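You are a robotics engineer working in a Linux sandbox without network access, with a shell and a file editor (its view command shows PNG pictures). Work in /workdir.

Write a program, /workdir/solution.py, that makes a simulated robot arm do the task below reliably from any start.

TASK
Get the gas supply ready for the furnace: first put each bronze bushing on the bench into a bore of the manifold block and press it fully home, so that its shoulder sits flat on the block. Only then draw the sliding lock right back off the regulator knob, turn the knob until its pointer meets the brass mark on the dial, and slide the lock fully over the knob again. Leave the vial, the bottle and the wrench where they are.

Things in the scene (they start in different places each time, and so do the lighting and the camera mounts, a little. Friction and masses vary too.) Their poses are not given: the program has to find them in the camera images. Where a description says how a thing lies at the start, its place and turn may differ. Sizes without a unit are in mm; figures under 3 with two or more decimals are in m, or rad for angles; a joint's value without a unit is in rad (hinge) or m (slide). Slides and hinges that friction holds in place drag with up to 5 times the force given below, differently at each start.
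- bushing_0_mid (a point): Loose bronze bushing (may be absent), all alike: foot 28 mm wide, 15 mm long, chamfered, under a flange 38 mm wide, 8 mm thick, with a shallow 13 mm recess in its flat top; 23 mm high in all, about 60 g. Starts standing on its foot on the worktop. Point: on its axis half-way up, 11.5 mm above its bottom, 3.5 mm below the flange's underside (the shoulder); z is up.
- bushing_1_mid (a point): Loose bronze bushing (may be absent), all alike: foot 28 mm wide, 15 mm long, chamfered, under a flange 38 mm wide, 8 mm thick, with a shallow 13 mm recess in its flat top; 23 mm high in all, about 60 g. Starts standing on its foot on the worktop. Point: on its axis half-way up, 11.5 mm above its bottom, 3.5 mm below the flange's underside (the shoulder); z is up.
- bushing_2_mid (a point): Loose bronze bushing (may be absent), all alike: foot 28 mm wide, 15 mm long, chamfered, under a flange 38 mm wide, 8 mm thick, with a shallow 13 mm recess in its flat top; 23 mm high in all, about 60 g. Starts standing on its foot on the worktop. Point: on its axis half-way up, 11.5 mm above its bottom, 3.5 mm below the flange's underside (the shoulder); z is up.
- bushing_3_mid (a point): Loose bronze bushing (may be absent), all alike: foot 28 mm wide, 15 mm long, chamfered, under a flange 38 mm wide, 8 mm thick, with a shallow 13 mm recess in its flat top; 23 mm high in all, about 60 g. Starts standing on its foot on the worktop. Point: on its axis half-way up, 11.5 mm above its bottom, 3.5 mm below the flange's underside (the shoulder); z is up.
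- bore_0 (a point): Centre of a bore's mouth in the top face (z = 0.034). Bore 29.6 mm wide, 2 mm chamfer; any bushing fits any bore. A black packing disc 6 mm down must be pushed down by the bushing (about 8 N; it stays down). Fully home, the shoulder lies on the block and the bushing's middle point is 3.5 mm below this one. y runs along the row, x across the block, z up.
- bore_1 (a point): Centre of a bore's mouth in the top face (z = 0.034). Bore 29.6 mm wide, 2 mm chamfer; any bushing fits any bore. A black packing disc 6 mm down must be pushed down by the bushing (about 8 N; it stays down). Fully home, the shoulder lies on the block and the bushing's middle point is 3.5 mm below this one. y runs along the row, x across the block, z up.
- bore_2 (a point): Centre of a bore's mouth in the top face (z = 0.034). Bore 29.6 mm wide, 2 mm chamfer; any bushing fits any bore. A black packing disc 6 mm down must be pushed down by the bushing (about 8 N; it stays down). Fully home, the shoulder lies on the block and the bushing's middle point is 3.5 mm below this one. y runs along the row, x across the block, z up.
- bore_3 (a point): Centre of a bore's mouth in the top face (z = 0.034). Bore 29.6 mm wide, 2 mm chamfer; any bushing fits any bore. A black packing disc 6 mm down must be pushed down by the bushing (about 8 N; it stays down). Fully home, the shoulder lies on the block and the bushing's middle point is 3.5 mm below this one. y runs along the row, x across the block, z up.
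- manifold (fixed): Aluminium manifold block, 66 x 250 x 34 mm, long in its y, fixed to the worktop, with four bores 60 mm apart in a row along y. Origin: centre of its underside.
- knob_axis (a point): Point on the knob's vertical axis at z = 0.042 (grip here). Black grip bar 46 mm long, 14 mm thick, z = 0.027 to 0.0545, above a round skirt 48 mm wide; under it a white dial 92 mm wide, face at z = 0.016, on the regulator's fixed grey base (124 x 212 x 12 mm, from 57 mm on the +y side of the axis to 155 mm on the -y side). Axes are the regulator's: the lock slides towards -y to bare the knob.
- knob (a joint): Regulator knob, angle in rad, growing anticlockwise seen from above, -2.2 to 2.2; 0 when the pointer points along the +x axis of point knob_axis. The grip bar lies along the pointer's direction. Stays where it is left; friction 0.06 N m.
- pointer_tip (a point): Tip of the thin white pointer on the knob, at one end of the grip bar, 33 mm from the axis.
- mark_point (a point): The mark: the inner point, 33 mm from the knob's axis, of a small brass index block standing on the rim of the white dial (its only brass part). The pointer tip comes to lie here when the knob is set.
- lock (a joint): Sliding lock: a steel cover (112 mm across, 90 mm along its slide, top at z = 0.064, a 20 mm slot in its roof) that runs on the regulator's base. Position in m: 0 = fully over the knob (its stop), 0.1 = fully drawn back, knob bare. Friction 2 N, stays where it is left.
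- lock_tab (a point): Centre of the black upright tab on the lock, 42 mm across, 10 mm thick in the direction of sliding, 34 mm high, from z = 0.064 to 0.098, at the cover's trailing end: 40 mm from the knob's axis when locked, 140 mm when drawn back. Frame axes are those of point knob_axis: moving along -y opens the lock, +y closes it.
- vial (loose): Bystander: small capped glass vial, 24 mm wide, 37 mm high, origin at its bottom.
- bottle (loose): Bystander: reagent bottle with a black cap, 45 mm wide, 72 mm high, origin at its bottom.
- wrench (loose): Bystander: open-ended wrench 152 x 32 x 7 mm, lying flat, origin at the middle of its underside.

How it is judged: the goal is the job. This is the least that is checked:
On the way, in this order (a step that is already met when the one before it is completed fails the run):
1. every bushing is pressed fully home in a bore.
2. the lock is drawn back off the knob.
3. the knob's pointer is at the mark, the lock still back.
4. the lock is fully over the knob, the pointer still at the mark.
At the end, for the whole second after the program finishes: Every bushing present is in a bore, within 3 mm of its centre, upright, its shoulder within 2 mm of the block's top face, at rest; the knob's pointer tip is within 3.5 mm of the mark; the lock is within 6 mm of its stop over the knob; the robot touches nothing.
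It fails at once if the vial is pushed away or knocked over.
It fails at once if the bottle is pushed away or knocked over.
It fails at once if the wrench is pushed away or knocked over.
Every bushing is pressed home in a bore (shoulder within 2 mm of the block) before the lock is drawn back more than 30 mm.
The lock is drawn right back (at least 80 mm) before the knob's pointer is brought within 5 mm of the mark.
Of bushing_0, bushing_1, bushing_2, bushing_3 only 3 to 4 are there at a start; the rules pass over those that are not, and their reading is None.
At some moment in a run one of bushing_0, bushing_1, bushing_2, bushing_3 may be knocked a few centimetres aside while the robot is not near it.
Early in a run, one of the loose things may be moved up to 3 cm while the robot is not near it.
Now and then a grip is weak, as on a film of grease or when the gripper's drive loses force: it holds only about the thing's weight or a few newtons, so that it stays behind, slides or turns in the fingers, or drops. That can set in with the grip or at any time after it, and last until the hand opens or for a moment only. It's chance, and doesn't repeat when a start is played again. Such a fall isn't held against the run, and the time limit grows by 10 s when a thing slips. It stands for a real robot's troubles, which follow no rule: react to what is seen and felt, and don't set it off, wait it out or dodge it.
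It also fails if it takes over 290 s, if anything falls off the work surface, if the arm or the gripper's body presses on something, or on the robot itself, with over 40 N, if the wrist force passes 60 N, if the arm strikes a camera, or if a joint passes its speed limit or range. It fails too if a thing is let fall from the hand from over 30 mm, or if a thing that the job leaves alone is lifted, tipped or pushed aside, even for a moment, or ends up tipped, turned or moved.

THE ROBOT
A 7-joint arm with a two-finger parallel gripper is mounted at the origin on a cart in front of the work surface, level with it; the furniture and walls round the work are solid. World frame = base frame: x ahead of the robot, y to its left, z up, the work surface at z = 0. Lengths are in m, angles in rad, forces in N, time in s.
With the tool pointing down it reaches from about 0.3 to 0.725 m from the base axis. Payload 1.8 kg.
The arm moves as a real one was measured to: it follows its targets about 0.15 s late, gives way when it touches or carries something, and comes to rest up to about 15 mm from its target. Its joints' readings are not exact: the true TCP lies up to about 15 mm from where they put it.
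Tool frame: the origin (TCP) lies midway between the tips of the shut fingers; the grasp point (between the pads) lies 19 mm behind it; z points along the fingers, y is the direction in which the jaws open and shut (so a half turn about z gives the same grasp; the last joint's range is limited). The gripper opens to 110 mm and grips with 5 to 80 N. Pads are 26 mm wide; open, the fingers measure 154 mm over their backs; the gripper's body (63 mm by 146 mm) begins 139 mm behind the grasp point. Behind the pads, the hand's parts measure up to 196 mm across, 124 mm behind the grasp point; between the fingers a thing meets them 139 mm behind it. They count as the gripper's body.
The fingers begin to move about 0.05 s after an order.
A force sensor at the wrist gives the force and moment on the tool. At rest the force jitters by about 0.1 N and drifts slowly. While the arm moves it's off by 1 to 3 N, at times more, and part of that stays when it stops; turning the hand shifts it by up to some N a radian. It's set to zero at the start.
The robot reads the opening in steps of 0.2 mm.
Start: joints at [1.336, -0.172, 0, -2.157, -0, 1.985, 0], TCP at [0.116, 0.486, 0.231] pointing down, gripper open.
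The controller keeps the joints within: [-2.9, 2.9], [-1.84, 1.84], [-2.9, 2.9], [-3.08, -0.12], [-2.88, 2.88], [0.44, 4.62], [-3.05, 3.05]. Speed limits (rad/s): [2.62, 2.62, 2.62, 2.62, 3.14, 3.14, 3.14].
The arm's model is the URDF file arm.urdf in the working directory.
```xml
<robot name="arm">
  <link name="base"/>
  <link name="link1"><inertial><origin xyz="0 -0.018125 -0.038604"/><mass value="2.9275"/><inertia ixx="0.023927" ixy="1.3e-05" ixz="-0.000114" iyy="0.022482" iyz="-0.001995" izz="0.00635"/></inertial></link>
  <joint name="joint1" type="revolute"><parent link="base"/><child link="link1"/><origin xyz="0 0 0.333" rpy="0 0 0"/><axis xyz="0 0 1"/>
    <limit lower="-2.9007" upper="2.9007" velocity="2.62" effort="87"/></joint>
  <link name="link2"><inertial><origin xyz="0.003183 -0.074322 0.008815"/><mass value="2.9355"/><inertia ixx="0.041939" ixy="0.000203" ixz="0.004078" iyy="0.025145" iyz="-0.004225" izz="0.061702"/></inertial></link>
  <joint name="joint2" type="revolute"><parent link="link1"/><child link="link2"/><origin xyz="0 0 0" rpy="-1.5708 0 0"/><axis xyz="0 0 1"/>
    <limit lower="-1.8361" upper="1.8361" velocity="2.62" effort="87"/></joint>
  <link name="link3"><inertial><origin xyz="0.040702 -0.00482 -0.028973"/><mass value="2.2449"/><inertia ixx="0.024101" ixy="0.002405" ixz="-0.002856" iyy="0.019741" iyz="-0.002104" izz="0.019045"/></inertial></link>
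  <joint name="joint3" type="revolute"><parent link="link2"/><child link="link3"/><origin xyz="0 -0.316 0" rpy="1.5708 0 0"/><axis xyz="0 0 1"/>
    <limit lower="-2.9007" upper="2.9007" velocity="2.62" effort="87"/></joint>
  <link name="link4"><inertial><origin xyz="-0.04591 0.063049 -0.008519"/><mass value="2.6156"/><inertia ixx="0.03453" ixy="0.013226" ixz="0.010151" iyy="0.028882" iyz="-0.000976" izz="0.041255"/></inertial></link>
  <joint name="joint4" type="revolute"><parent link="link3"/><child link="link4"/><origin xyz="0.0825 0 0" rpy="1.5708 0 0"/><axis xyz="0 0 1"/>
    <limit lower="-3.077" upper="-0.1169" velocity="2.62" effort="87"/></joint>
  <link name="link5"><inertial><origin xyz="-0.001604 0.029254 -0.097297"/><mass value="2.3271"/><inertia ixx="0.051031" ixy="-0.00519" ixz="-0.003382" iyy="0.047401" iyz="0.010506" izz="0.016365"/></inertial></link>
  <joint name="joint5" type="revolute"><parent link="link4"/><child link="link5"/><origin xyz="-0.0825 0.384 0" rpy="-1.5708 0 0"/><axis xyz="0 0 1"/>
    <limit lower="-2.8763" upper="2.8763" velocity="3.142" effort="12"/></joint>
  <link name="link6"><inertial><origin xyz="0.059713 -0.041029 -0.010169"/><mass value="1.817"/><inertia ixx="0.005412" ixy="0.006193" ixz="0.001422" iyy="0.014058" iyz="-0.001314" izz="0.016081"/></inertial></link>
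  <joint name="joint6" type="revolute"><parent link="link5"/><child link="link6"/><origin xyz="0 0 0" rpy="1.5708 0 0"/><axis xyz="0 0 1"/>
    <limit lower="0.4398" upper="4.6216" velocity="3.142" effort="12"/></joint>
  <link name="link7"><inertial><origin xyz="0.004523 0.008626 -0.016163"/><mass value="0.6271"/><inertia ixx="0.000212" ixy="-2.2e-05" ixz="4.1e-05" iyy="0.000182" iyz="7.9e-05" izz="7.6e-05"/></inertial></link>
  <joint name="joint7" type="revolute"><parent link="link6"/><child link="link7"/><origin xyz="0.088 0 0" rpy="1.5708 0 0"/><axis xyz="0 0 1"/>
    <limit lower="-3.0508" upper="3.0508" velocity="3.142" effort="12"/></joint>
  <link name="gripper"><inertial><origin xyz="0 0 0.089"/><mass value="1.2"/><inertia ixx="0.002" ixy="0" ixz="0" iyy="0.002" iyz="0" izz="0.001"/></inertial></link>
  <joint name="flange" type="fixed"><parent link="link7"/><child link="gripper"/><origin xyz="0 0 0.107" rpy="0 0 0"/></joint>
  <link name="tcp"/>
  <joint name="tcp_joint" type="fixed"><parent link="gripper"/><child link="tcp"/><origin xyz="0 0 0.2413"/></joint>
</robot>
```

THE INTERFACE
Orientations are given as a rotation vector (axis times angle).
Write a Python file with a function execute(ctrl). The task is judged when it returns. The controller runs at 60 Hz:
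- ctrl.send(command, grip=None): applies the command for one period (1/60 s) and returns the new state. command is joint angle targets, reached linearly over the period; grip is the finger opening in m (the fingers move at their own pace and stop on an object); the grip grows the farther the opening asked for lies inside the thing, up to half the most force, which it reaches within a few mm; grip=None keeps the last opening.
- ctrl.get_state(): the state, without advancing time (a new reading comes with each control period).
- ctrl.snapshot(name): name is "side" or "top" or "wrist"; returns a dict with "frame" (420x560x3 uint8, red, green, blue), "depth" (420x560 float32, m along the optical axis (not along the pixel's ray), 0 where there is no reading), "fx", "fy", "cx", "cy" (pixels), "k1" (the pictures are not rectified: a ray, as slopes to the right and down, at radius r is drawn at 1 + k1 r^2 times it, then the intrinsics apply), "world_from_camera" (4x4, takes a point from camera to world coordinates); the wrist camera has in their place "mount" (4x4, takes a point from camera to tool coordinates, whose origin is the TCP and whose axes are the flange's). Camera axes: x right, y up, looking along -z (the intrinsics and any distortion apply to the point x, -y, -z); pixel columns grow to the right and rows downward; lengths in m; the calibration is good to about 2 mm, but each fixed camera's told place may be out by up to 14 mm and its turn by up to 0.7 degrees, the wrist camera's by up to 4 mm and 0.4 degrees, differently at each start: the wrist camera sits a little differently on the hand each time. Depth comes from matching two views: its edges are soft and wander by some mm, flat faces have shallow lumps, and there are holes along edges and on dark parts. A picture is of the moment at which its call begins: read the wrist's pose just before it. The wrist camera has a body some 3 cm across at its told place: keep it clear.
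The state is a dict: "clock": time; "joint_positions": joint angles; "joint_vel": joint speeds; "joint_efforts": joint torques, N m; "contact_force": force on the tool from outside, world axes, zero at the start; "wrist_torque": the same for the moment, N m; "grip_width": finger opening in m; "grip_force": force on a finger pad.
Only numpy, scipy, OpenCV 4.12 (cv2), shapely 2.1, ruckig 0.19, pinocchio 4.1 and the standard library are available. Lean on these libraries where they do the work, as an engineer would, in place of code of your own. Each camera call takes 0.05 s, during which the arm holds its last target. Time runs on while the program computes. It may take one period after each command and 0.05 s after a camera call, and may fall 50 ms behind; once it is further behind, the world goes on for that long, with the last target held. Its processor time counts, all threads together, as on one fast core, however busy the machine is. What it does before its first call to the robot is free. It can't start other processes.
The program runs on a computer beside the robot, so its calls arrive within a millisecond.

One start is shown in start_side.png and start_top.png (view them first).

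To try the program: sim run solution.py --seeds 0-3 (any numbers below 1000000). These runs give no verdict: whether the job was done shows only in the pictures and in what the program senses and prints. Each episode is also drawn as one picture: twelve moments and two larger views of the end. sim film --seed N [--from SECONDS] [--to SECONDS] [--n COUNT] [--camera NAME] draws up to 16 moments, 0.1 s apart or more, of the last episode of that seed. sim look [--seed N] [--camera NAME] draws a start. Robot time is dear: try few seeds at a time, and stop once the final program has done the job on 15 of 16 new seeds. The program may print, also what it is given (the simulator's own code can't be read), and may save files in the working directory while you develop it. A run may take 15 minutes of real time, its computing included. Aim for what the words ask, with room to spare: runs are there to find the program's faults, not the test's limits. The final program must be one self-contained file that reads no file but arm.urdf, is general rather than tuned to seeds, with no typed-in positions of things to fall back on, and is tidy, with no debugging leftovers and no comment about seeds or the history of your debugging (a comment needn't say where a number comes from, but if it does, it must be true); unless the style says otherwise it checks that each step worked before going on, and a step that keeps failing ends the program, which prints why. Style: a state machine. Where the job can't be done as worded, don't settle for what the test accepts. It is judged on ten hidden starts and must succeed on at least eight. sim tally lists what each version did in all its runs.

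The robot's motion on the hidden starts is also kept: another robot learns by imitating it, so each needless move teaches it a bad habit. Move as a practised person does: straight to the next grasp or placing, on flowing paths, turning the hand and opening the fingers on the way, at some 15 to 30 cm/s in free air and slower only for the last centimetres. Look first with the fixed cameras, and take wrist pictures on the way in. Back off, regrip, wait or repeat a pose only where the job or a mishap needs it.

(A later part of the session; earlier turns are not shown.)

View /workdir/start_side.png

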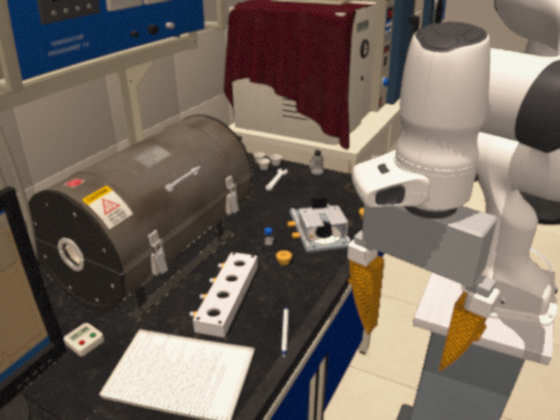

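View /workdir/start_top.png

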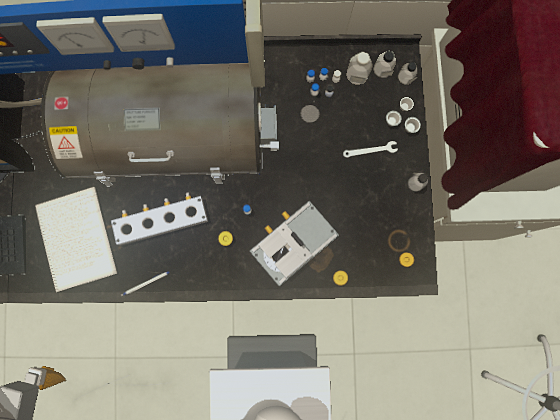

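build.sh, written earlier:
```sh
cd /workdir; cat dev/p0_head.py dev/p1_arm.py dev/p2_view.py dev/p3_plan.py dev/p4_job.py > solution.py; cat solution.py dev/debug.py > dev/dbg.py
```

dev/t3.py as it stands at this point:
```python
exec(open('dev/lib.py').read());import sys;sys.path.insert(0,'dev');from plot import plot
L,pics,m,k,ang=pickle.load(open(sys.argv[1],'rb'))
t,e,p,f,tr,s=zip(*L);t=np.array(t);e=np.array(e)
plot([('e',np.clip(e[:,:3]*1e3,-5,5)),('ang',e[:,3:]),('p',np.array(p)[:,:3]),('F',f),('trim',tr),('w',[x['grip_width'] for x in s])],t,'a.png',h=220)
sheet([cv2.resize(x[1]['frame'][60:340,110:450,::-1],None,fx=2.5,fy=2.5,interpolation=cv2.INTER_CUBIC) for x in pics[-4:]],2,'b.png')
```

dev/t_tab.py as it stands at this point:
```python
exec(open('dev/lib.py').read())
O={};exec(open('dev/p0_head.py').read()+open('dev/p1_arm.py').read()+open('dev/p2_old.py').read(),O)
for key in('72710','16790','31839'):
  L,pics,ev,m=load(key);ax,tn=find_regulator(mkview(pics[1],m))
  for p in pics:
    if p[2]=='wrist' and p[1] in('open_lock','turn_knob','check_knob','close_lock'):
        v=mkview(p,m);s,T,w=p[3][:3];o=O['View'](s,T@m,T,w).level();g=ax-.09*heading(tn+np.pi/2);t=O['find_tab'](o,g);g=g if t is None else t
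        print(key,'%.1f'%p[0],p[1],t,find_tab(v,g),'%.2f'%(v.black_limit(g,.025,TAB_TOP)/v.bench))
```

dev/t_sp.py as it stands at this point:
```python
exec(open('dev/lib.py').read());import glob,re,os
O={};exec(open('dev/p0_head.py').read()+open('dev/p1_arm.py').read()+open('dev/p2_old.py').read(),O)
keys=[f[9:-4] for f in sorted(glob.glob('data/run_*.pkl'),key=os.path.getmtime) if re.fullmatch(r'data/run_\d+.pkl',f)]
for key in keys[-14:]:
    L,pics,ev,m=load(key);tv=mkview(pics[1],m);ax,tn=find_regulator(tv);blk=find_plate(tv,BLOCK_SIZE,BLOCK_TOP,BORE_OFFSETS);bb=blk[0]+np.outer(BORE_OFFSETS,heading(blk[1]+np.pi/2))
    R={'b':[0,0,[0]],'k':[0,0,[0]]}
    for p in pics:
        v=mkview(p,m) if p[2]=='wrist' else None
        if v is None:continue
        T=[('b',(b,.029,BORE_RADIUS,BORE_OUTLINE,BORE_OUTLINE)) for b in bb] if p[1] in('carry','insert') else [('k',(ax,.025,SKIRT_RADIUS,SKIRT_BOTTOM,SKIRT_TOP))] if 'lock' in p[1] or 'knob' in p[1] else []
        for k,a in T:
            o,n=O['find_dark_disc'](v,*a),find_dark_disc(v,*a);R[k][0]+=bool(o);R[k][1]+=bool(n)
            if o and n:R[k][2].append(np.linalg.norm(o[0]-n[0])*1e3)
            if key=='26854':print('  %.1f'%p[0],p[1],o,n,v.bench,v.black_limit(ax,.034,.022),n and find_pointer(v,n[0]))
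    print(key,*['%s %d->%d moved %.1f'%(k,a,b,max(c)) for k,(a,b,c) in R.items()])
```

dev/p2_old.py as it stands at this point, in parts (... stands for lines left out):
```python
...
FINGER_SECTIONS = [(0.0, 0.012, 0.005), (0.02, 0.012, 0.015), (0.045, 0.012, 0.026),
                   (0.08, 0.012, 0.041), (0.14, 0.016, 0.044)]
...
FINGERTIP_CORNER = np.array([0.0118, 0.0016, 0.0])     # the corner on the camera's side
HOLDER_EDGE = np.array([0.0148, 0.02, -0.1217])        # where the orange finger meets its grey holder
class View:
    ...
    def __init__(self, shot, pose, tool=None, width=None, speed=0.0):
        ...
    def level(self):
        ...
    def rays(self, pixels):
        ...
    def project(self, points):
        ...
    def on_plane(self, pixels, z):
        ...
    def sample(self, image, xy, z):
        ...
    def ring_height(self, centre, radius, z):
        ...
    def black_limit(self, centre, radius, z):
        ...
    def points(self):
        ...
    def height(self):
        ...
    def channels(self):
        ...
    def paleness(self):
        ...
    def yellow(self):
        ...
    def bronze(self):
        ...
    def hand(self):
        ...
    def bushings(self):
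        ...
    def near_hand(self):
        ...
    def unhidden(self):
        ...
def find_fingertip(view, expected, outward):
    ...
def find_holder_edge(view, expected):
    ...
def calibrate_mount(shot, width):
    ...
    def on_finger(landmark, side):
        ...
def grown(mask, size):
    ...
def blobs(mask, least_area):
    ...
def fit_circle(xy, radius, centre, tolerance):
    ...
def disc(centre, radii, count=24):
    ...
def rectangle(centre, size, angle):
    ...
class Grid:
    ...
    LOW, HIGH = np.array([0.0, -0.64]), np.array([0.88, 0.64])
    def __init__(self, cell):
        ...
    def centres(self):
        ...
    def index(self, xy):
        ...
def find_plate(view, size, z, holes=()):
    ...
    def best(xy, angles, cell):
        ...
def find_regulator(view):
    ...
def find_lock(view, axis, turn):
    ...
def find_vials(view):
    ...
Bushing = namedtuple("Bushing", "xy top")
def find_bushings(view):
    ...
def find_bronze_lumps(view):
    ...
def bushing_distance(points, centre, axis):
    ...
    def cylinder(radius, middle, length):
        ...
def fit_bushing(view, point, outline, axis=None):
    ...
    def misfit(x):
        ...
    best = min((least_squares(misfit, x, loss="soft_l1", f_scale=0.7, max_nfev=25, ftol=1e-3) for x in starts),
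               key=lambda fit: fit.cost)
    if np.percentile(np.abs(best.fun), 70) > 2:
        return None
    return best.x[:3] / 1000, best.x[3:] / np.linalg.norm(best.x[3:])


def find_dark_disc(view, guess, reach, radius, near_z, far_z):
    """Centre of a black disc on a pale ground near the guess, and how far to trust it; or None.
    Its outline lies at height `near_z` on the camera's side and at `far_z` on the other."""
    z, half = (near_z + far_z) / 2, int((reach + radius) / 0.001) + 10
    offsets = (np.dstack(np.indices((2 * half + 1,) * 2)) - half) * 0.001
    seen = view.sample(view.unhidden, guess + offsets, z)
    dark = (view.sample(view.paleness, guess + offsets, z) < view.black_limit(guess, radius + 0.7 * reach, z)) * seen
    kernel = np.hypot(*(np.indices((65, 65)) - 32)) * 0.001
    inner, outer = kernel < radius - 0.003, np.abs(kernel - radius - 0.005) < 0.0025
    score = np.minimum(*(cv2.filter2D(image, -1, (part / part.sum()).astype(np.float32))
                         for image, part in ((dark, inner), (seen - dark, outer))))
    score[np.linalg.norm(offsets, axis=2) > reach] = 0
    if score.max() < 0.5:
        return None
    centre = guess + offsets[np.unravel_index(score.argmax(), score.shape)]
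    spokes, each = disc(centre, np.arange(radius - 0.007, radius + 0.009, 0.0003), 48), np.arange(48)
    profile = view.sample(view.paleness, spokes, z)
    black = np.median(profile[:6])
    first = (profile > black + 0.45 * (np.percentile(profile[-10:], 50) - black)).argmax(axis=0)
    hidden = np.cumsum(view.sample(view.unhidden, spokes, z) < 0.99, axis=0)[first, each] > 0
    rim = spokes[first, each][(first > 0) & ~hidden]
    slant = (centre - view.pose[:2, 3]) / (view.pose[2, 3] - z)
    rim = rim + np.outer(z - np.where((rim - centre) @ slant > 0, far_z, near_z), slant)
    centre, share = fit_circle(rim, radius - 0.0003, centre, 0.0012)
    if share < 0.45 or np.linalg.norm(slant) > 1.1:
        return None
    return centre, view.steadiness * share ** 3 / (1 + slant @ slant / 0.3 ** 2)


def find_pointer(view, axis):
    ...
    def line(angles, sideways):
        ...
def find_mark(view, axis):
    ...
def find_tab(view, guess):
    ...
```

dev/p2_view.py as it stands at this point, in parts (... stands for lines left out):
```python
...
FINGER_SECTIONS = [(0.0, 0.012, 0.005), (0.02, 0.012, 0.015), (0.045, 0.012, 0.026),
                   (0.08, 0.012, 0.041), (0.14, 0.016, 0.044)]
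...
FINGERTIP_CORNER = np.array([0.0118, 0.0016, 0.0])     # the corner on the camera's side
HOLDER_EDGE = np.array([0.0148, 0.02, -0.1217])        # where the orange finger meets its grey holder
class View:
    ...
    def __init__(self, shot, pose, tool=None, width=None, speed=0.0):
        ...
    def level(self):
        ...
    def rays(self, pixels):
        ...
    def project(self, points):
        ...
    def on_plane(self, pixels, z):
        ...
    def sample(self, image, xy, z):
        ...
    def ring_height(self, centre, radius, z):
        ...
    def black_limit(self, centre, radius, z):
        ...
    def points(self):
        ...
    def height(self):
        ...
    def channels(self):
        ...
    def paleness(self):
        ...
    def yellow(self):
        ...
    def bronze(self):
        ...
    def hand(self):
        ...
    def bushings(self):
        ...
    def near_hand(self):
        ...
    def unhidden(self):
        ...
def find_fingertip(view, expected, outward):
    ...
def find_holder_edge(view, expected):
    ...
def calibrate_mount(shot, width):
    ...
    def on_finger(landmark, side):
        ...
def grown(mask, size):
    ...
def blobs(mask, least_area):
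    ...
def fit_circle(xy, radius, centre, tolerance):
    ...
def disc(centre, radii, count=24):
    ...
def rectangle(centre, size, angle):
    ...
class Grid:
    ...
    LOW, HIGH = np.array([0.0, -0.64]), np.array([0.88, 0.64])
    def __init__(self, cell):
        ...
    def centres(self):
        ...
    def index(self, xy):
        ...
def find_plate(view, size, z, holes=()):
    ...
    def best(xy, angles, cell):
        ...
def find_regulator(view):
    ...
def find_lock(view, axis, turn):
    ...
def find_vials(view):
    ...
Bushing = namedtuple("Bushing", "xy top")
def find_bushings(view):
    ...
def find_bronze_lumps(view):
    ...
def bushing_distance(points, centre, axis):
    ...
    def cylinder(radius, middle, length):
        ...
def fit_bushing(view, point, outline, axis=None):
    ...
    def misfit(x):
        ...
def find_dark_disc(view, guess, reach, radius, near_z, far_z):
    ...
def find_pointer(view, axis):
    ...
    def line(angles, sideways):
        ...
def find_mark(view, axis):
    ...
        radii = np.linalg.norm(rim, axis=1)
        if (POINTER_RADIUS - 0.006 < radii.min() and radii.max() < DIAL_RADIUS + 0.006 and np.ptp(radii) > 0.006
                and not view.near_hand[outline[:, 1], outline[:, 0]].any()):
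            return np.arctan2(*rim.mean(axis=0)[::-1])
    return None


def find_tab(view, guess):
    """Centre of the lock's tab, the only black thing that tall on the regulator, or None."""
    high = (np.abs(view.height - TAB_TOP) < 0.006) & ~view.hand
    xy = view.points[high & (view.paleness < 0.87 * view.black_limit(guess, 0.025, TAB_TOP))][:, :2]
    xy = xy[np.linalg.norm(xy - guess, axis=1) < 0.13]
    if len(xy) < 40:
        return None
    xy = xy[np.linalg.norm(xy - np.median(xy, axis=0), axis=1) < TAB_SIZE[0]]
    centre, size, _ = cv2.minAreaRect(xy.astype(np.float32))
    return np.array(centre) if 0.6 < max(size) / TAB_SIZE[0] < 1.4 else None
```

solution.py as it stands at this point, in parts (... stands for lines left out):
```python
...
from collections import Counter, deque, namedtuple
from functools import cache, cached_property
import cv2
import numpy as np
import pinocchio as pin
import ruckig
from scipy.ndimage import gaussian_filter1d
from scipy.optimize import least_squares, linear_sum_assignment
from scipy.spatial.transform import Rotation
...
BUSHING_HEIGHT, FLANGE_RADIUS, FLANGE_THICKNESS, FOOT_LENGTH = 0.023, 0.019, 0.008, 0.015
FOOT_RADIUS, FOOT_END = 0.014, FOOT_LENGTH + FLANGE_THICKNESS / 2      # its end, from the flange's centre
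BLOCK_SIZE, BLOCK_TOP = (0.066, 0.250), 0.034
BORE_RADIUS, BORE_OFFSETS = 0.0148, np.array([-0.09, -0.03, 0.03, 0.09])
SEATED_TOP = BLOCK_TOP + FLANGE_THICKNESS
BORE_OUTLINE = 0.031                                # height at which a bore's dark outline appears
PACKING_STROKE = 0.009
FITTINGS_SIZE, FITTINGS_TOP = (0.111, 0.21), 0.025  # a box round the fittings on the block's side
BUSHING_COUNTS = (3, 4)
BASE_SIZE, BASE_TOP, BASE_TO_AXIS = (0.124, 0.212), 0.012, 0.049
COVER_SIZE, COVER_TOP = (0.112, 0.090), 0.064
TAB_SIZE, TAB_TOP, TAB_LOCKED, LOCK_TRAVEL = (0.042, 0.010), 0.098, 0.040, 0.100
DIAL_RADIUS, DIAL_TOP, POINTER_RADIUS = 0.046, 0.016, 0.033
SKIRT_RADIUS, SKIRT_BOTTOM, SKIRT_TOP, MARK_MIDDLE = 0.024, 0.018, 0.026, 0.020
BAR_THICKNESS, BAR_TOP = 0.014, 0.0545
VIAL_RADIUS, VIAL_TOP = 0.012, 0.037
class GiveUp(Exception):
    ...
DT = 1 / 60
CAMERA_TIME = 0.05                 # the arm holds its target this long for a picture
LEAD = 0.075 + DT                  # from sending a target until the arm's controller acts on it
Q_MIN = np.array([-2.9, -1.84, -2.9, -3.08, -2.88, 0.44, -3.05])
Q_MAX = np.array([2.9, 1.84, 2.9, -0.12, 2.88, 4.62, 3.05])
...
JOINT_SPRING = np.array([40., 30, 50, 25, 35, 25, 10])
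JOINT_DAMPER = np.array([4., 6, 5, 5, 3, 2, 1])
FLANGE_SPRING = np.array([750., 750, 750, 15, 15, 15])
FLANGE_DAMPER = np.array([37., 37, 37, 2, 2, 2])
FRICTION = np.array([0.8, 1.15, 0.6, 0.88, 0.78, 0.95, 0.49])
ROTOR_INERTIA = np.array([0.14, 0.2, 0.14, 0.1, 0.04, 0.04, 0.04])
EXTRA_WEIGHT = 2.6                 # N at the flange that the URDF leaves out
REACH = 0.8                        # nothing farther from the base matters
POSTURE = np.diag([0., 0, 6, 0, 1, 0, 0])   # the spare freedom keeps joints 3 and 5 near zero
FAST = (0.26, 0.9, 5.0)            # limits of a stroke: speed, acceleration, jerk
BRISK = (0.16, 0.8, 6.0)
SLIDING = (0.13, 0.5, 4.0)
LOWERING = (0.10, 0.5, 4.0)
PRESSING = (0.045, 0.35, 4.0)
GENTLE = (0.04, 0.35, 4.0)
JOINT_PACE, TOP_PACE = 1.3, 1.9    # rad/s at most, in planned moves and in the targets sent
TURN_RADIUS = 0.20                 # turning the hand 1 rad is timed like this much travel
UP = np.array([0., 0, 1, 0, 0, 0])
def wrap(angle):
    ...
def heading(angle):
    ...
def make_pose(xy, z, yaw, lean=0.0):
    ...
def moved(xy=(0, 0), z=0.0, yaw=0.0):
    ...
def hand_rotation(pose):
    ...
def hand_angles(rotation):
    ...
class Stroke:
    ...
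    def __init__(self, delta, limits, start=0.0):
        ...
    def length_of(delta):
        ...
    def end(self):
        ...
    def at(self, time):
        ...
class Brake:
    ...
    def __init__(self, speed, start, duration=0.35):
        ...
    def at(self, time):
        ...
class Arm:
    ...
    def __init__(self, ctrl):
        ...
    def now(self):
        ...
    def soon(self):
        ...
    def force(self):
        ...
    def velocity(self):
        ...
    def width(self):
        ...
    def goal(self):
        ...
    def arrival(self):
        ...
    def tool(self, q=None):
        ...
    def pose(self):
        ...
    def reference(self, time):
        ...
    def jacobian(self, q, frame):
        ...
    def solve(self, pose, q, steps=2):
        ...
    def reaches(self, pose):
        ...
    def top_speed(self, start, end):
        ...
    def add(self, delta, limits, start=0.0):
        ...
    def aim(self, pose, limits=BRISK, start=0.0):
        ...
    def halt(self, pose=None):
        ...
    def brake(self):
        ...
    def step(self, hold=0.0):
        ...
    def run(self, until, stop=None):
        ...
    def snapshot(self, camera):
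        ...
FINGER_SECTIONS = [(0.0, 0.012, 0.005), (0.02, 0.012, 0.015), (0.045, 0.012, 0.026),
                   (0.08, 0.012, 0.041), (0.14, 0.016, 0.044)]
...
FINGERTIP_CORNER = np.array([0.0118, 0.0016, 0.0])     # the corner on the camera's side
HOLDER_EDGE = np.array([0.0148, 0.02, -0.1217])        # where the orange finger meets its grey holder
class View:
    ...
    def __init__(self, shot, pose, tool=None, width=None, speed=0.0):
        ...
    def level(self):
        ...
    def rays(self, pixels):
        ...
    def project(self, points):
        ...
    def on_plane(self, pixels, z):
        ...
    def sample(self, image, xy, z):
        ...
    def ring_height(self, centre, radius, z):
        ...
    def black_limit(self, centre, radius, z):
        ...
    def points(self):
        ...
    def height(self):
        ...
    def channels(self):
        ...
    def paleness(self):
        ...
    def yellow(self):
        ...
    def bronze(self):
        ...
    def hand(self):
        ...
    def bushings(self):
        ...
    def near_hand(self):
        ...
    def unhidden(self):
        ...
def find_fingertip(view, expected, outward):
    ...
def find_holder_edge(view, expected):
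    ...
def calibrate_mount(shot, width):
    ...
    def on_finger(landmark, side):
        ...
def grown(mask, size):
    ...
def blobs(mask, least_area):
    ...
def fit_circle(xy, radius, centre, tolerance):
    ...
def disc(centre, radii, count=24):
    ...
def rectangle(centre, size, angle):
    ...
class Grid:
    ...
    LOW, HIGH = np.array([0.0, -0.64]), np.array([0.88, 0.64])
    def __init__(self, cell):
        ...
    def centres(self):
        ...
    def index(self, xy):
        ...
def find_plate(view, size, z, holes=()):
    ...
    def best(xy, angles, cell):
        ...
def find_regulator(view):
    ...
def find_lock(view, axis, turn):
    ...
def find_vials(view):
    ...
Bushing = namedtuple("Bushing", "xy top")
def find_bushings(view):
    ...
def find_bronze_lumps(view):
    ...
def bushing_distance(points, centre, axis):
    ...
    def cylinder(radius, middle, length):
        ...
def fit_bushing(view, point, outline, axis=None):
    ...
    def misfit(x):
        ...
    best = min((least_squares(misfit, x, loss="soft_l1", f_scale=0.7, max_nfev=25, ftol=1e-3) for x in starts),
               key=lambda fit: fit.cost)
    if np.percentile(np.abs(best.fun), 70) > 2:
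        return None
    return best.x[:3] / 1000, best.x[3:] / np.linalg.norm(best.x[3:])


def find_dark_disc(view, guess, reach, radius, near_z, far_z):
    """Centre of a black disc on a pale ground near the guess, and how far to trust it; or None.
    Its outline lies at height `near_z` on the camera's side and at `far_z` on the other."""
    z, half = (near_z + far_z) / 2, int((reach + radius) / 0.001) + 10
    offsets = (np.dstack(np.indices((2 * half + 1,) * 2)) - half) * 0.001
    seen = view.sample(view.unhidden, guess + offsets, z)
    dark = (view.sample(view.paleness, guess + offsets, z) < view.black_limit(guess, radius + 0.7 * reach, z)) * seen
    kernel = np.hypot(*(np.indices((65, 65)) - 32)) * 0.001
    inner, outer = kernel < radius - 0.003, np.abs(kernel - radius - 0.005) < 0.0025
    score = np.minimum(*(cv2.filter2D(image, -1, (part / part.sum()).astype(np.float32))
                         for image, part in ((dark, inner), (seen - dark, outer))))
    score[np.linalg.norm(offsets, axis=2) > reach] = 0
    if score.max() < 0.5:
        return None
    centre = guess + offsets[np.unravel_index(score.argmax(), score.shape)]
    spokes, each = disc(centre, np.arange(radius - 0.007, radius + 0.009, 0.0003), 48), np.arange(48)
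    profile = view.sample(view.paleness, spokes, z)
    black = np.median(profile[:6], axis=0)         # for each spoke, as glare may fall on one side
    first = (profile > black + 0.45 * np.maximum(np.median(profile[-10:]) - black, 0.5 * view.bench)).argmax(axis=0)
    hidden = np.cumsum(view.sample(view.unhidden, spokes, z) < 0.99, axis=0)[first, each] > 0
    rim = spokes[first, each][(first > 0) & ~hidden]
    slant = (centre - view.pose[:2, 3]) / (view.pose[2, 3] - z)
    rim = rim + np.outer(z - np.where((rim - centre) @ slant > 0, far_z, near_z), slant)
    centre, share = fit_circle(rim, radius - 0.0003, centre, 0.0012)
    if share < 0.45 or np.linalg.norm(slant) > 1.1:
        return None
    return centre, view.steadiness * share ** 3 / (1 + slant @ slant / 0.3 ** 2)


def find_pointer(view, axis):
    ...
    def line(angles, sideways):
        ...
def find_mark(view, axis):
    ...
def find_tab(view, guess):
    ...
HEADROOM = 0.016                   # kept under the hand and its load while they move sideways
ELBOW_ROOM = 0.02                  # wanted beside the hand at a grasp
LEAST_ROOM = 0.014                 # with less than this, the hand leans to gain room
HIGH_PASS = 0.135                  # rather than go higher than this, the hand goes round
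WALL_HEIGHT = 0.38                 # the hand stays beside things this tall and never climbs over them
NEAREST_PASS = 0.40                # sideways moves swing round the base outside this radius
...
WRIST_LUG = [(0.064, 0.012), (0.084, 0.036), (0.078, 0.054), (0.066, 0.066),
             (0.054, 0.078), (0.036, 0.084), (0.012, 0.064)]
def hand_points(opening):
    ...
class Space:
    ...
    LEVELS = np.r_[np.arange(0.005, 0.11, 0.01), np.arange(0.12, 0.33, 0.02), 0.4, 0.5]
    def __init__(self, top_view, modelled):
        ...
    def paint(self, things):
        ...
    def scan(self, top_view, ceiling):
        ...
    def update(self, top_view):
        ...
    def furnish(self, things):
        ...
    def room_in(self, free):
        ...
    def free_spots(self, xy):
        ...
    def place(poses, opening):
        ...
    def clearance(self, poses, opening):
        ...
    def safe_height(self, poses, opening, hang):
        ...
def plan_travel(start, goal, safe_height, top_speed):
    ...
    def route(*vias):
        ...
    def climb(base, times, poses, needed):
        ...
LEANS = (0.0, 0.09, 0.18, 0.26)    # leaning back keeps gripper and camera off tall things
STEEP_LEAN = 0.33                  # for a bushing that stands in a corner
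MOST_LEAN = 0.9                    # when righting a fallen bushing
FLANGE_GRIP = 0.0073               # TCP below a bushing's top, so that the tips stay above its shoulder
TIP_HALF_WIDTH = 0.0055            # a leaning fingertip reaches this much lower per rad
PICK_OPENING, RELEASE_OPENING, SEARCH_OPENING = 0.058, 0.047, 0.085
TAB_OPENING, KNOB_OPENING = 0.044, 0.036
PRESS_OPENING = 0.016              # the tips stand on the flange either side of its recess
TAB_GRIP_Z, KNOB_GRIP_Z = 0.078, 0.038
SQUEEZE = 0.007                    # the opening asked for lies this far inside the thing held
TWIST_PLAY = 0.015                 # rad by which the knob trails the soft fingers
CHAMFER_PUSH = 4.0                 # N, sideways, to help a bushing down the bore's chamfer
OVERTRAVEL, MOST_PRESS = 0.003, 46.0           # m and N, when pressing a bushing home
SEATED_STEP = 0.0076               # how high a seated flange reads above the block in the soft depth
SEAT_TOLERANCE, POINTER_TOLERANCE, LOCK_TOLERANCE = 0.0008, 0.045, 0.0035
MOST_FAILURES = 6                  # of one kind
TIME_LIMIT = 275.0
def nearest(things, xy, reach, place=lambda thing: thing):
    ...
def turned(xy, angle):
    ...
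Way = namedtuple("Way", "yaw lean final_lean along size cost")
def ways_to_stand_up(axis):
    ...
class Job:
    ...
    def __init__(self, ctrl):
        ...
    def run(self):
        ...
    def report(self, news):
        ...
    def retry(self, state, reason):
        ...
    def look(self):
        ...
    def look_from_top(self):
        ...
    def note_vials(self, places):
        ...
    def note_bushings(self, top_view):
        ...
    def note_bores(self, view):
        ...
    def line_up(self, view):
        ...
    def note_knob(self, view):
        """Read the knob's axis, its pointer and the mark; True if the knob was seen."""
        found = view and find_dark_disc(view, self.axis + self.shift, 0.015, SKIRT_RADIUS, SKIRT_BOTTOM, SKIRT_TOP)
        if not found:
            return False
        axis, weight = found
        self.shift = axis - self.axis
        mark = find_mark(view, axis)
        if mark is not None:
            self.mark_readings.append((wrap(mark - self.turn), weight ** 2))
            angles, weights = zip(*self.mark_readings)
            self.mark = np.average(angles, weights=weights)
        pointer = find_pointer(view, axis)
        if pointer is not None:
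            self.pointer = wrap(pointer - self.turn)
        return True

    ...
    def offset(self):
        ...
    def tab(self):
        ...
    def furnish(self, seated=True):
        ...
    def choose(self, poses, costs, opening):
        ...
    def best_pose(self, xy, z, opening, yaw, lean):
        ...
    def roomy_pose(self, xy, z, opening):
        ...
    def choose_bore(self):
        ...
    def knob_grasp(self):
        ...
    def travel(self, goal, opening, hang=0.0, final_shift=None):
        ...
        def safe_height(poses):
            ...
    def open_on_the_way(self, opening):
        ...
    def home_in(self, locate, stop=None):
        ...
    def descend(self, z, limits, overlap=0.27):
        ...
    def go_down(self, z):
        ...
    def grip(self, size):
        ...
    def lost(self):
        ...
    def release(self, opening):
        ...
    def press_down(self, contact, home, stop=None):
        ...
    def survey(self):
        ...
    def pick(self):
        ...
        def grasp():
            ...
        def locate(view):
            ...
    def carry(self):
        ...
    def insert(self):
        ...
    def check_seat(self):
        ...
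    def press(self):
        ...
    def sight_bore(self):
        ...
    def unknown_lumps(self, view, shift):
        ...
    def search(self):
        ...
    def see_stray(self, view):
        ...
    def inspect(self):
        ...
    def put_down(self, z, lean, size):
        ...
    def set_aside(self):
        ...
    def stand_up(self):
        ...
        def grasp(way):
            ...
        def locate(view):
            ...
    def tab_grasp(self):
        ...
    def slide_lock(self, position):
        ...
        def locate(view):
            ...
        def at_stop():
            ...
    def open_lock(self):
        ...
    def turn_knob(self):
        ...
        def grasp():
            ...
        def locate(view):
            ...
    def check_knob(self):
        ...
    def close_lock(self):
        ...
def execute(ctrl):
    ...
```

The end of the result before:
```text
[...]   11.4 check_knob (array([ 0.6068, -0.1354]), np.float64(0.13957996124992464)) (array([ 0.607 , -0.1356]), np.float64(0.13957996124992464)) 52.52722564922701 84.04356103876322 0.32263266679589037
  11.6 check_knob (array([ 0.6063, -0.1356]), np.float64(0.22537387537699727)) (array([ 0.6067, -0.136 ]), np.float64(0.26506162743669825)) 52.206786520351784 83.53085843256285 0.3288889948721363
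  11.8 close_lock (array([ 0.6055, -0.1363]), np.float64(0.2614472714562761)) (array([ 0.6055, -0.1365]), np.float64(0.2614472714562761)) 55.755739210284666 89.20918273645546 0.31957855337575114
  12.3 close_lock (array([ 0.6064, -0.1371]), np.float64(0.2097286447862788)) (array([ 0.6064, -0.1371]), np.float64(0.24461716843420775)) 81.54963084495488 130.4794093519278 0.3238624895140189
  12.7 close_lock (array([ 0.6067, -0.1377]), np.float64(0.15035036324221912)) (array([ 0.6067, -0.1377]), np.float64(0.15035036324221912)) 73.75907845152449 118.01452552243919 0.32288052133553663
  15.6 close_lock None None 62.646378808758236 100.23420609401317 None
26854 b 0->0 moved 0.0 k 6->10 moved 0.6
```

```bash
cd /workdir && cat > dev/t_sp2.py <<'E'
exec(open('dev/lib.py').read());import glob,re,os
O={};exec(open('dev/p0_head.py').read()+open('dev/p1_arm.py').read()+open('dev/p2_old.py').read(),O)
keys=[f[9:-4] for f in sorted(glob.glob('data/run_*.pkl'),key=os.path.getmtime) if re.fullmatch(r'data/run_\d+.pkl',f)]
E=[];M=[]
for key in keys[-16:]:
    L,pics,ev,m=load(key);tv=mkview(pics[1],m);blk=find_plate(tv,BLOCK_SIZE,BLOCK_TOP,BORE_OFFSETS);bb=blk[0]+np.outer(BORE_OFFSETS,heading(blk[1]+np.pi/2))
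    for p in pics:
        v=mkview(p,m) if p[2]=='wrist' and p[1] in('carry','insert','pick') else None
        if v is None:continue
        r=[[f(v,b,.029,BORE_RADIUS,BORE_OUTLINE,BORE_OUTLINE) for b in bb] for f in(O['find_dark_disc'],find_dark_disc)]
        for i in range(4):
            if r[0][i] and r[1][i]:M.append((np.linalg.norm(r[0][i][0]-r[1][i][0])*1e3,r[0][i][1]))
        for i in range(3):
            if all(x[i] and x[i+1] for x in r):E.append([(np.linalg.norm(x[i][0]-x[i+1][0])-.06)*1e3 for x in r])
E=np.array(E);M=np.array(M);print(len(E),'spacing err mean',E.mean(0),'rms',np.sqrt((E**2).mean(0)),'p95',np.percentile(abs(E),95,axis=0))
for lo,hi in((0,.03),(.03,.1),(.1,1)):
    k=(M[:,1]>lo)&(M[:,1]<=hi);print(lo,k.sum(),np.percentile(M[k,0],[50,90,100]))
E
python3 dev/t_sp2.py
```

```text
251 spacing err mean [0.1949 0.1127] rms [0.7312 0.6834] p95 [1.493  1.2483]
0 37 [0.6578 1.3874 3.2963]
0.03 102 [0.2485 1.8049 4.1624]
0.1 393 [0.0206 0.2613 3.4612]
```

```bash
cd /workdir && python3 - <<'E'
s=open('dev/t_sp2.py').read()
s=s.replace("E=[];M=[]","E=[];M=[];I=[]").replace("        for i in range(3):","""        for i in range(4):
            if r[0][i] and r[1][i] and np.linalg.norm(r[0][i][0]-r[1][i][0])>.0016 and max(r[0][i][1],r[1][i][1])>.04:
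                k=5;im=cv2.resize(v.rgb[...,::-1],None,fx=k,fy=k,interpolation=2)
                draw(im,v,disc(r[0][i][0],[BORE_RADIUS],40),BORE_OUTLINE,(0,0,255),k);draw(im,v,disc(r[1][i][0],[BORE_RADIUS],40),BORE_OUTLINE,k=k)
                c=v.project(np.r_[r[0][i][0],BORE_OUTLINE])*k;I.append(cv2.putText(cv2.getRectSubPix(im,(300,300),tuple(c)),'%.2f %.2f'%(r[0][i][1],r[1][i][1]),(5,20),0,.6,(0,255,255),2))
        for i in range(3):""")+"sheet(I[:24],6)\n"
exec(s)
E
```

View /workdir/a.png

```text
251 spacing err mean [0.1949 0.1127] rms [0.7312 0.6834] p95 [1.493  1.2483]
0 37 [0.6578 1.3874 3.2963]
0.03 102 [0.2485 1.8049 4.1624]
0.1 393 [0.0206 0.2613 3.4612]
```

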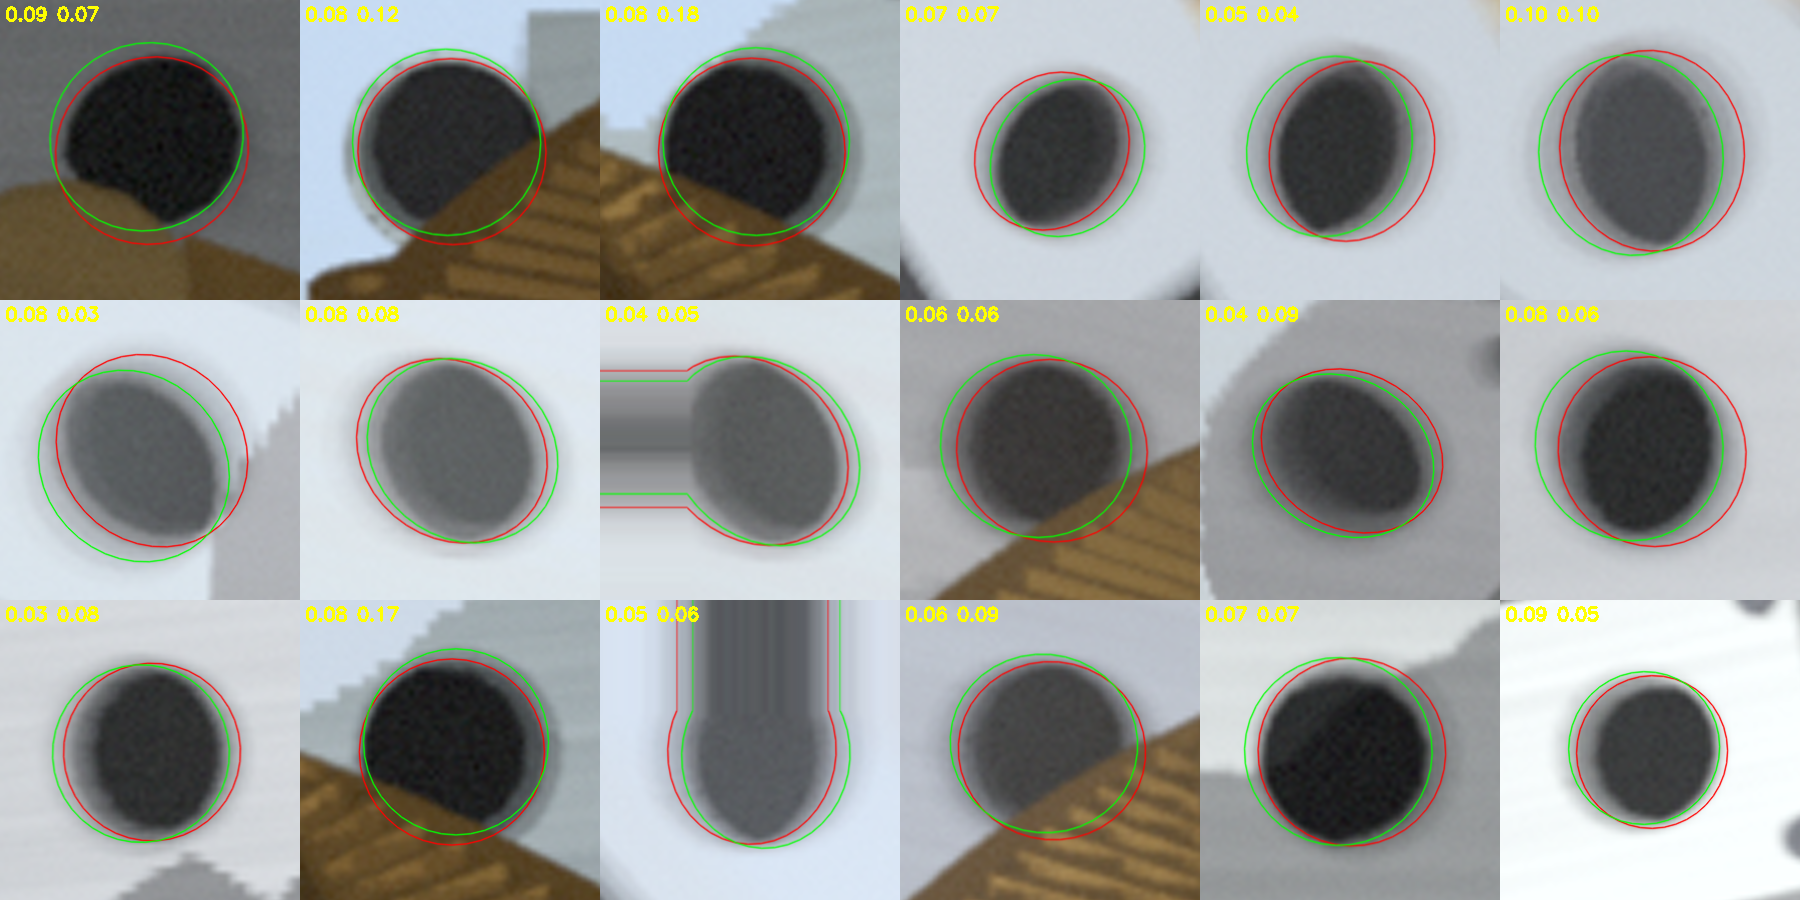

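```bash
cd /workdir && python3 - <<'E'
exec(open('dev/ed.py').read())
edit('p2_view','''    black = np.median(profile[:6], axis=0)         # for each spoke, as glare may fall on one side
''','''    black = np.median(profile[:6], axis=0 if uneven else None)
''','reach, radius, near_z, far_z):','reach, radius, near_z, far_z, uneven=False):',
'''and at `far_z` on the other."""''','''and at `far_z` on the other.
    `uneven` allows for glare that lightens one side of the disc."""''')
edit('p4_job','''        found = view and find_dark_disc(view, self.axis + self.shift, 0.015, SKIRT_RADIUS, SKIRT_BOTTOM, SKIRT_TOP)
''','''        guess = self.axis + self.shift
        found = view and find_dark_disc(view, guess, 0.015, SKIRT_RADIUS, SKIRT_BOTTOM, SKIRT_TOP, uneven=True)
''')
E
sh dev/build.sh; awk 'length>120' solution.py; md5sum solution.py; sim run solution.py --seeds 128,130,131,132,133
```

```text
64633a9fa710082a830e6b6aef750005  solution.py
seed 128: ran (43.13 s, 0.28 s of it while the program computed)
  peaks (forces smoothed over 0.04 s; joint_speed as a share of its limit): {'wrist_N': 17.76, 'joint_speed': 0.42}
  printed:
    7.3 s: bushing 1 of 4 is home, shoulder gap -0.2 mm.
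    14.1 s: bushing 2 of 4 is home, shoulder gap -0.3 mm.
    21.5 s: bushing 3 of 4 is home, shoulder gap -0.3 mm.
    28.8 s: bushing 4 of 4 is home, shoulder gap -0.2 mm.
    37.8 s: pointer is 0.2 mm from the mark.
    41.3 s: lock is at its stop, measured at -1.3 mm.
    41.8 s: done.
seed 130: ran (44.92 s, 0.27 s of it while the program computed)
  peaks (forces smoothed over 0.04 s; joint_speed as a share of its limit): {'wrist_N': 18.74, 'joint_speed': 0.44}
  printed:
    6.7 s: bushing 1 of 4 is home, shoulder gap -0.4 mm.
    13.2 s: bushing 2 of 4 is home, shoulder gap -0.2 mm.
    21.1 s: bushing 3 of 4 is home, shoulder gap -0.4 mm.
    29.3 s: bushing 4 of 4 is home, shoulder gap 0.0 mm.
    39.3 s: pointer is 0.1 mm from the mark.
    43.1 s: lock is at its stop, measured at -0.9 mm.
    43.6 s: done.
seed 131: ran (36.85 s, 0.28 s of it while the program computed)
  peaks (forces smoothed over 0.04 s; joint_speed as a share of its limit): {'wrist_N': 18.2, 'joint_speed': 0.43}
  printed:
    7.2 s: bushing 1 of 3 is home, shoulder gap -0.3 mm.
    14.2 s: bushing 2 of 3 is home, shoulder gap -0.4 mm.
    21.5 s: bushing 3 of 3 is home, shoulder gap -0.2 mm.
    31.2 s: pointer is 0.1 mm from the mark.
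    35.0 s: lock is at its stop, measured at -1.8 mm.
    35.5 s: done.
seed 132: ran (40.69 s, 0.28 s of it while the program computed)
  peaks (forces smoothed over 0.04 s; joint_speed as a share of its limit): {'wrist_N': 17.98, 'joint_speed': 0.46}
  printed:
    8.6 s: bushing 1 of 3 is home, shoulder gap -0.2 mm.
    16.5 s: bushing 2 of 3 is home, shoulder gap -0.4 mm.
    24.4 s: bushing 3 of 3 is home, shoulder gap -0.1 mm.
    34.9 s: pointer is 0.0 mm from the mark.
    38.9 s: lock is at its stop, measured at -1.4 mm.
    39.4 s: done.
seed 133: ran (44.38 s, 0.28 s of it while the program computed)
  peaks (forces smoothed over 0.04 s; joint_speed as a share of its limit): {'wrist_N': 18.89, 'joint_speed': 0.45}
  printed:
    6.5 s: bushing 1 of 4 is home, shoulder gap -0.2 mm.
    12.9 s: bushing 2 of 4 is home, shoulder gap 0.0 mm.
    20.5 s: bushing 3 of 4 is home, shoulder gap -0.3 mm.
    28.3 s: bushing 4 of 4 is home, shoulder gap -0.3 mm.
    38.6 s: pointer is 0.4 mm from the mark.
    42.6 s: lock is at its stop, measured at -1.9 mm.
    43.1 s: done.
seed 128 drawn, picture: /workdir/pics/film_114_128.png
seed 130 drawn, picture: /workdir/pics/film_114_130.png
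seed 131 drawn, picture: /workdir/pics/film_114_131.png
seed 132 drawn, picture: /workdir/pics/film_114_132.png
seed 133 drawn, picture: /workdir/pics/film_114_133.png
5 run
```

```bash
cd /workdir && sim run solution.py --seeds 134-137
```

```text
seed 134: ran (36.59 s, 0.28 s of it while the program computed)
  peaks (forces smoothed over 0.04 s; joint_speed as a share of its limit): {'wrist_N': 18.05, 'joint_speed': 0.45}
  printed:
    6.7 s: bushing 1 of 3 is home, shoulder gap -0.1 mm.
    14.2 s: bushing 2 of 3 is home, shoulder gap -0.2 mm.
    21.4 s: bushing 3 of 3 is home, shoulder gap -0.2 mm.
    31.4 s: pointer is 0.0 mm from the mark.
    34.8 s: lock is at its stop, measured at -0.4 mm.
    35.3 s: done.
seed 135: ran (39.87 s, 0.4 s of it while the program computed)
  peaks (forces smoothed over 0.04 s; joint_speed as a share of its limit): {'wrist_N': 17.69, 'joint_speed': 0.46}
  printed:
    6.3 s: bushing 1 of 3 is home, shoulder gap -0.5 mm.
    12.1 s: bushing 2 of 3 is home, shoulder gap -0.3 mm.
    16.0 s: bushing slipped out of the fingers.
    23.4 s: bushing 3 of 3 is home, shoulder gap -0.6 mm.
    25.8 s: lock did not come right back.
    34.2 s: pointer is 1.2 mm from the mark.
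    38.0 s: lock is at its stop, measured at -1.5 mm.
    38.6 s: done.
seed 136: ran (44.15 s, 0.28 s of it while the program computed)
  peaks (forces smoothed over 0.04 s; joint_speed as a share of its limit): {'wrist_N': 20.48, 'joint_speed': 0.44}
  printed:
    7.0 s: bushing 1 of 4 is home, shoulder gap -0.1 mm.
    13.6 s: bushing 2 of 4 is home, shoulder gap -0.4 mm.
    20.6 s: bushing 3 of 4 is home, shoulder gap -0.0 mm.
    28.4 s: bushing 4 of 4 is home, shoulder gap -0.0 mm.
    38.5 s: pointer is 0.0 mm from the mark.
    42.3 s: lock is at its stop, measured at -1.9 mm.
    42.9 s: done.
seed 137: ran (47.55 s, 0.22 s of it while the program computed)
  peaks (forces smoothed over 0.04 s; joint_speed as a share of its limit): {'wrist_N': 17.74, 'joint_speed': 0.41}
  printed:
    7.8 s: bushing 1 of 4 is home, shoulder gap -0.2 mm.
    15.1 s: bushing 2 of 4 is home, shoulder gap -0.4 mm.
    23.5 s: bushing 3 of 4 is home, shoulder gap -0.3 mm.
    32.2 s: bushing 4 of 4 is home, shoulder gap -0.2 mm.
    41.9 s: pointer is 0.2 mm from the mark.
    45.7 s: lock is at its stop, measured at -1.9 mm.
    46.2 s: done.
seed 134 drawn, picture: /workdir/pics/film_118_134.png
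seed 135 drawn, picture: /workdir/pics/film_118_135.png
seed 136 drawn, picture: /workdir/pics/film_118_136.png
seed 137 drawn, picture: /workdir/pics/film_118_137.png
4 run
```

```bash
cd /workdir && sim film --seed 135 --from 24.4 --to 27.2 --n 12 --camera wrist; cp $(ls -t pics/part_*_135.png | head -1) c.png
```

View /workdir/c.png

```text
picture: /workdir/pics/part_4_135.png
```

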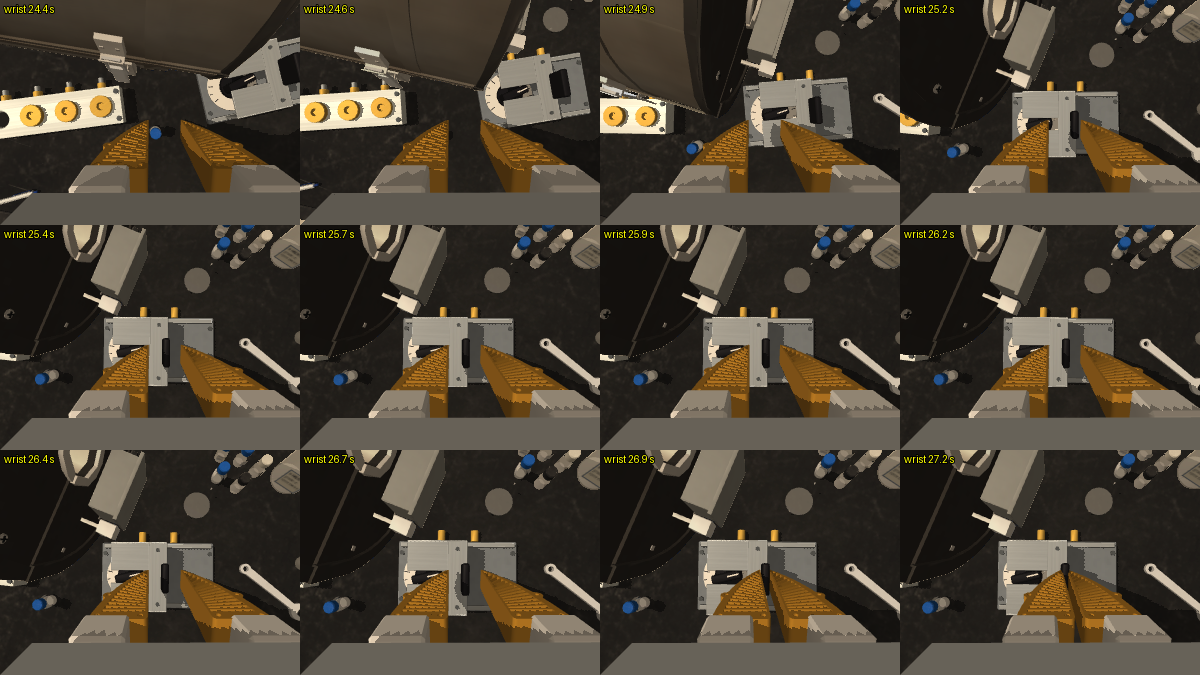

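```bash
cd /workdir && cp dev/p2_view.py dev/p2_old.py && python3 - <<'E'
exec(open('dev/ed.py').read())
between('p2_view','def find_tab(',None,'''def find_tab(view, guess):
    """Centre of the lock's tab, the only black thing that tall on the regulator, or None.
    It is sought near the guess first, because the furnace's black end may be close by."""
    high = (np.abs(view.height - TAB_TOP) < 0.006) & ~view.hand
    xy = view.points[high & (view.paleness < 0.87 * view.black_limit(guess, 0.025, TAB_TOP))][:, :2]
    for reach in (0.04, 0.13):
        near = xy[np.linalg.norm(xy - guess, axis=1) < reach]
        if len(near) < 40:
            continue
        tab = xy[np.linalg.norm(xy - np.median(near, axis=0), axis=1) < 0.75 * TAB_SIZE[0]]
        if len(tab) >= 40:
            centre, size, _ = cv2.minAreaRect(tab.astype(np.float32))
            if 0.6 < max(size) / TAB_SIZE[0] < 1.4 and min(size) < 2.5 * TAB_SIZE[1]:
                return np.array(centre)
    return None


''')
E
sh dev/build.sh; cat dev/dbg.py dev/lock.py > dev/dbg_lock.py; sim run dev/dbg_lock.py --seeds 135
cat > dev/t_tab.py <<'E'
exec(open('dev/lib.py').read());import glob,re,os
O={};exec(open('dev/p0_head.py').read()+open('dev/p1_arm.py').read()+open('dev/p2_old.py').read(),O)
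keys=[f[9:-4] for f in sorted(glob.glob('data/run_*.pkl'),key=os.path.getmtime) if re.fullmatch(r'data/run_\d+.pkl',f)]
for key in keys[-20:]:
  L,pics,ev,m=load(key);ax,tn=find_regulator(mkview(pics[1],m));sl=heading(tn+np.pi/2);out=[]
  for name,lp in(('open_lock',0),('close_lock',.1)):
    P=[p for p in pics if p[2]=='wrist' and p[1]==name]
    for p in P:
        v=mkview(p,m);pos=lp if p is not P[-1] else .1-lp;g=ax-(.04+pos)*sl+[.008,-.008]
        o,n=O['find_tab'](v,g),find_tab(v,g)
        out.append(('-' if o is None else 'o')+('-' if n is None else 'n')+('%.0f'%(np.linalg.norm(o-n)*1e3) if o is not None and n is not None else ''))
    out.append('|')
  print(key,*out)
E
python3 dev/t_tab.py
```

```text
seed 135: ran (17.45 s, 0.22 s of it while the program computed)
  peaks (forces smoothed over 0.04 s; joint_speed as a share of its limit): {'wrist_N': 12.75, 'joint_speed': 0.46}
  printed:
    felt True 0.10347234871218339 axis [ 0.6674 -0.0697] 0.3892036732051052 shift [ 0.0075 -0.0009]
    knob True [ 0.0071 -0.0046] [ 0.0098 -0.0049] -1.333101959165944 0.10167164267675144 0.09869035998954631
      6.7 open_lock 100.0
      knob from -1.33 to 0.10 0.0 [0.1768 0.1768]
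    knob False [ 0.0098 -0.0049] [ 0.0098 -0.0049] -1.333101959165944 0.10167164267675144 0.039823741545377066
    knob False [ 0.0098 -0.0049] [ 0.0098 -0.0049] -1.333101959165944 0.10167164267675144 -0.017414738440977254
    knob True [ 0.0098 -0.0049] [ 0.0095 -0.0032] 0.0932732984546365 0.09618276838804321 -0.03993454784741289
    knob True [ 0.0095 -0.0032] [ 0.0091 -0.0034] 0.09336897307727954 0.09530149379689522 -0.03691085362627149
    11.8 s: pointer is 0.1 mm from the mark.
      11.8 knob pointer 0.093 mark 0.095
    felt True -0.0015428089836083125 axis [ 0.6674 -0.0697] 0.3892036732051052 shift [ 0.0072 -0.0034]
    15.6 s: lock is at its stop, measured at -1.2 mm.
      16.1 close_lock -1.2
    16.1 s: done.
      log 97656 trim 0.0 [(0.3667, 'LAG 0.23')]
      last [] vmax [0.06 0.06 0.   0.15 0.02 0.07 0.46] 7.80 turn_knob
seed 135 drawn, picture: /workdir/pics/film_119_135.png
1 run
72710 on0 on0 -n on0 | on0 on0 on0 |
72207 -- -- on0 on0 on0 | -- on0 on0 |
98019 -- on0 on0 on0 | -- on0 on0 |
78672 -- on0 on0 on0 | -- on0 on0 |
34799 -- on0 on0 on0 | on0 on0 |
43147 -- on0 on0 on8 | -- on0 on0 |
55509 -- on0 on0 on0 | -- on0 on0 |
36950 on0 on0 on0 | -- on0 on0 |
14856 -- on0 on0 on0 | -- on0 on0 |
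92952 -- on0 on0 on0 | -- on0 on0 |
48384 -- on0 on0 on0 | on0 on0 |
87616 on0 on0 on0 on0 | -- on0 on0 |
72119 -- -- on0 on0 on0 | on0 on0 on0 |
31839 -- on0 on0 on0 | -- on0 on0 |
16790 on0 on0 on0 on6 o- on0 | |
42147 on0 on0 on0 on0 | on1 on0 |
32751 | |
55989 -- on0 on0 on0 | -- on0 on0 |
26854 on0 on0 on0 on0 | -- on0 on0 on0 |
97656 on0 on0 -n on0 | on0 on0 |
```

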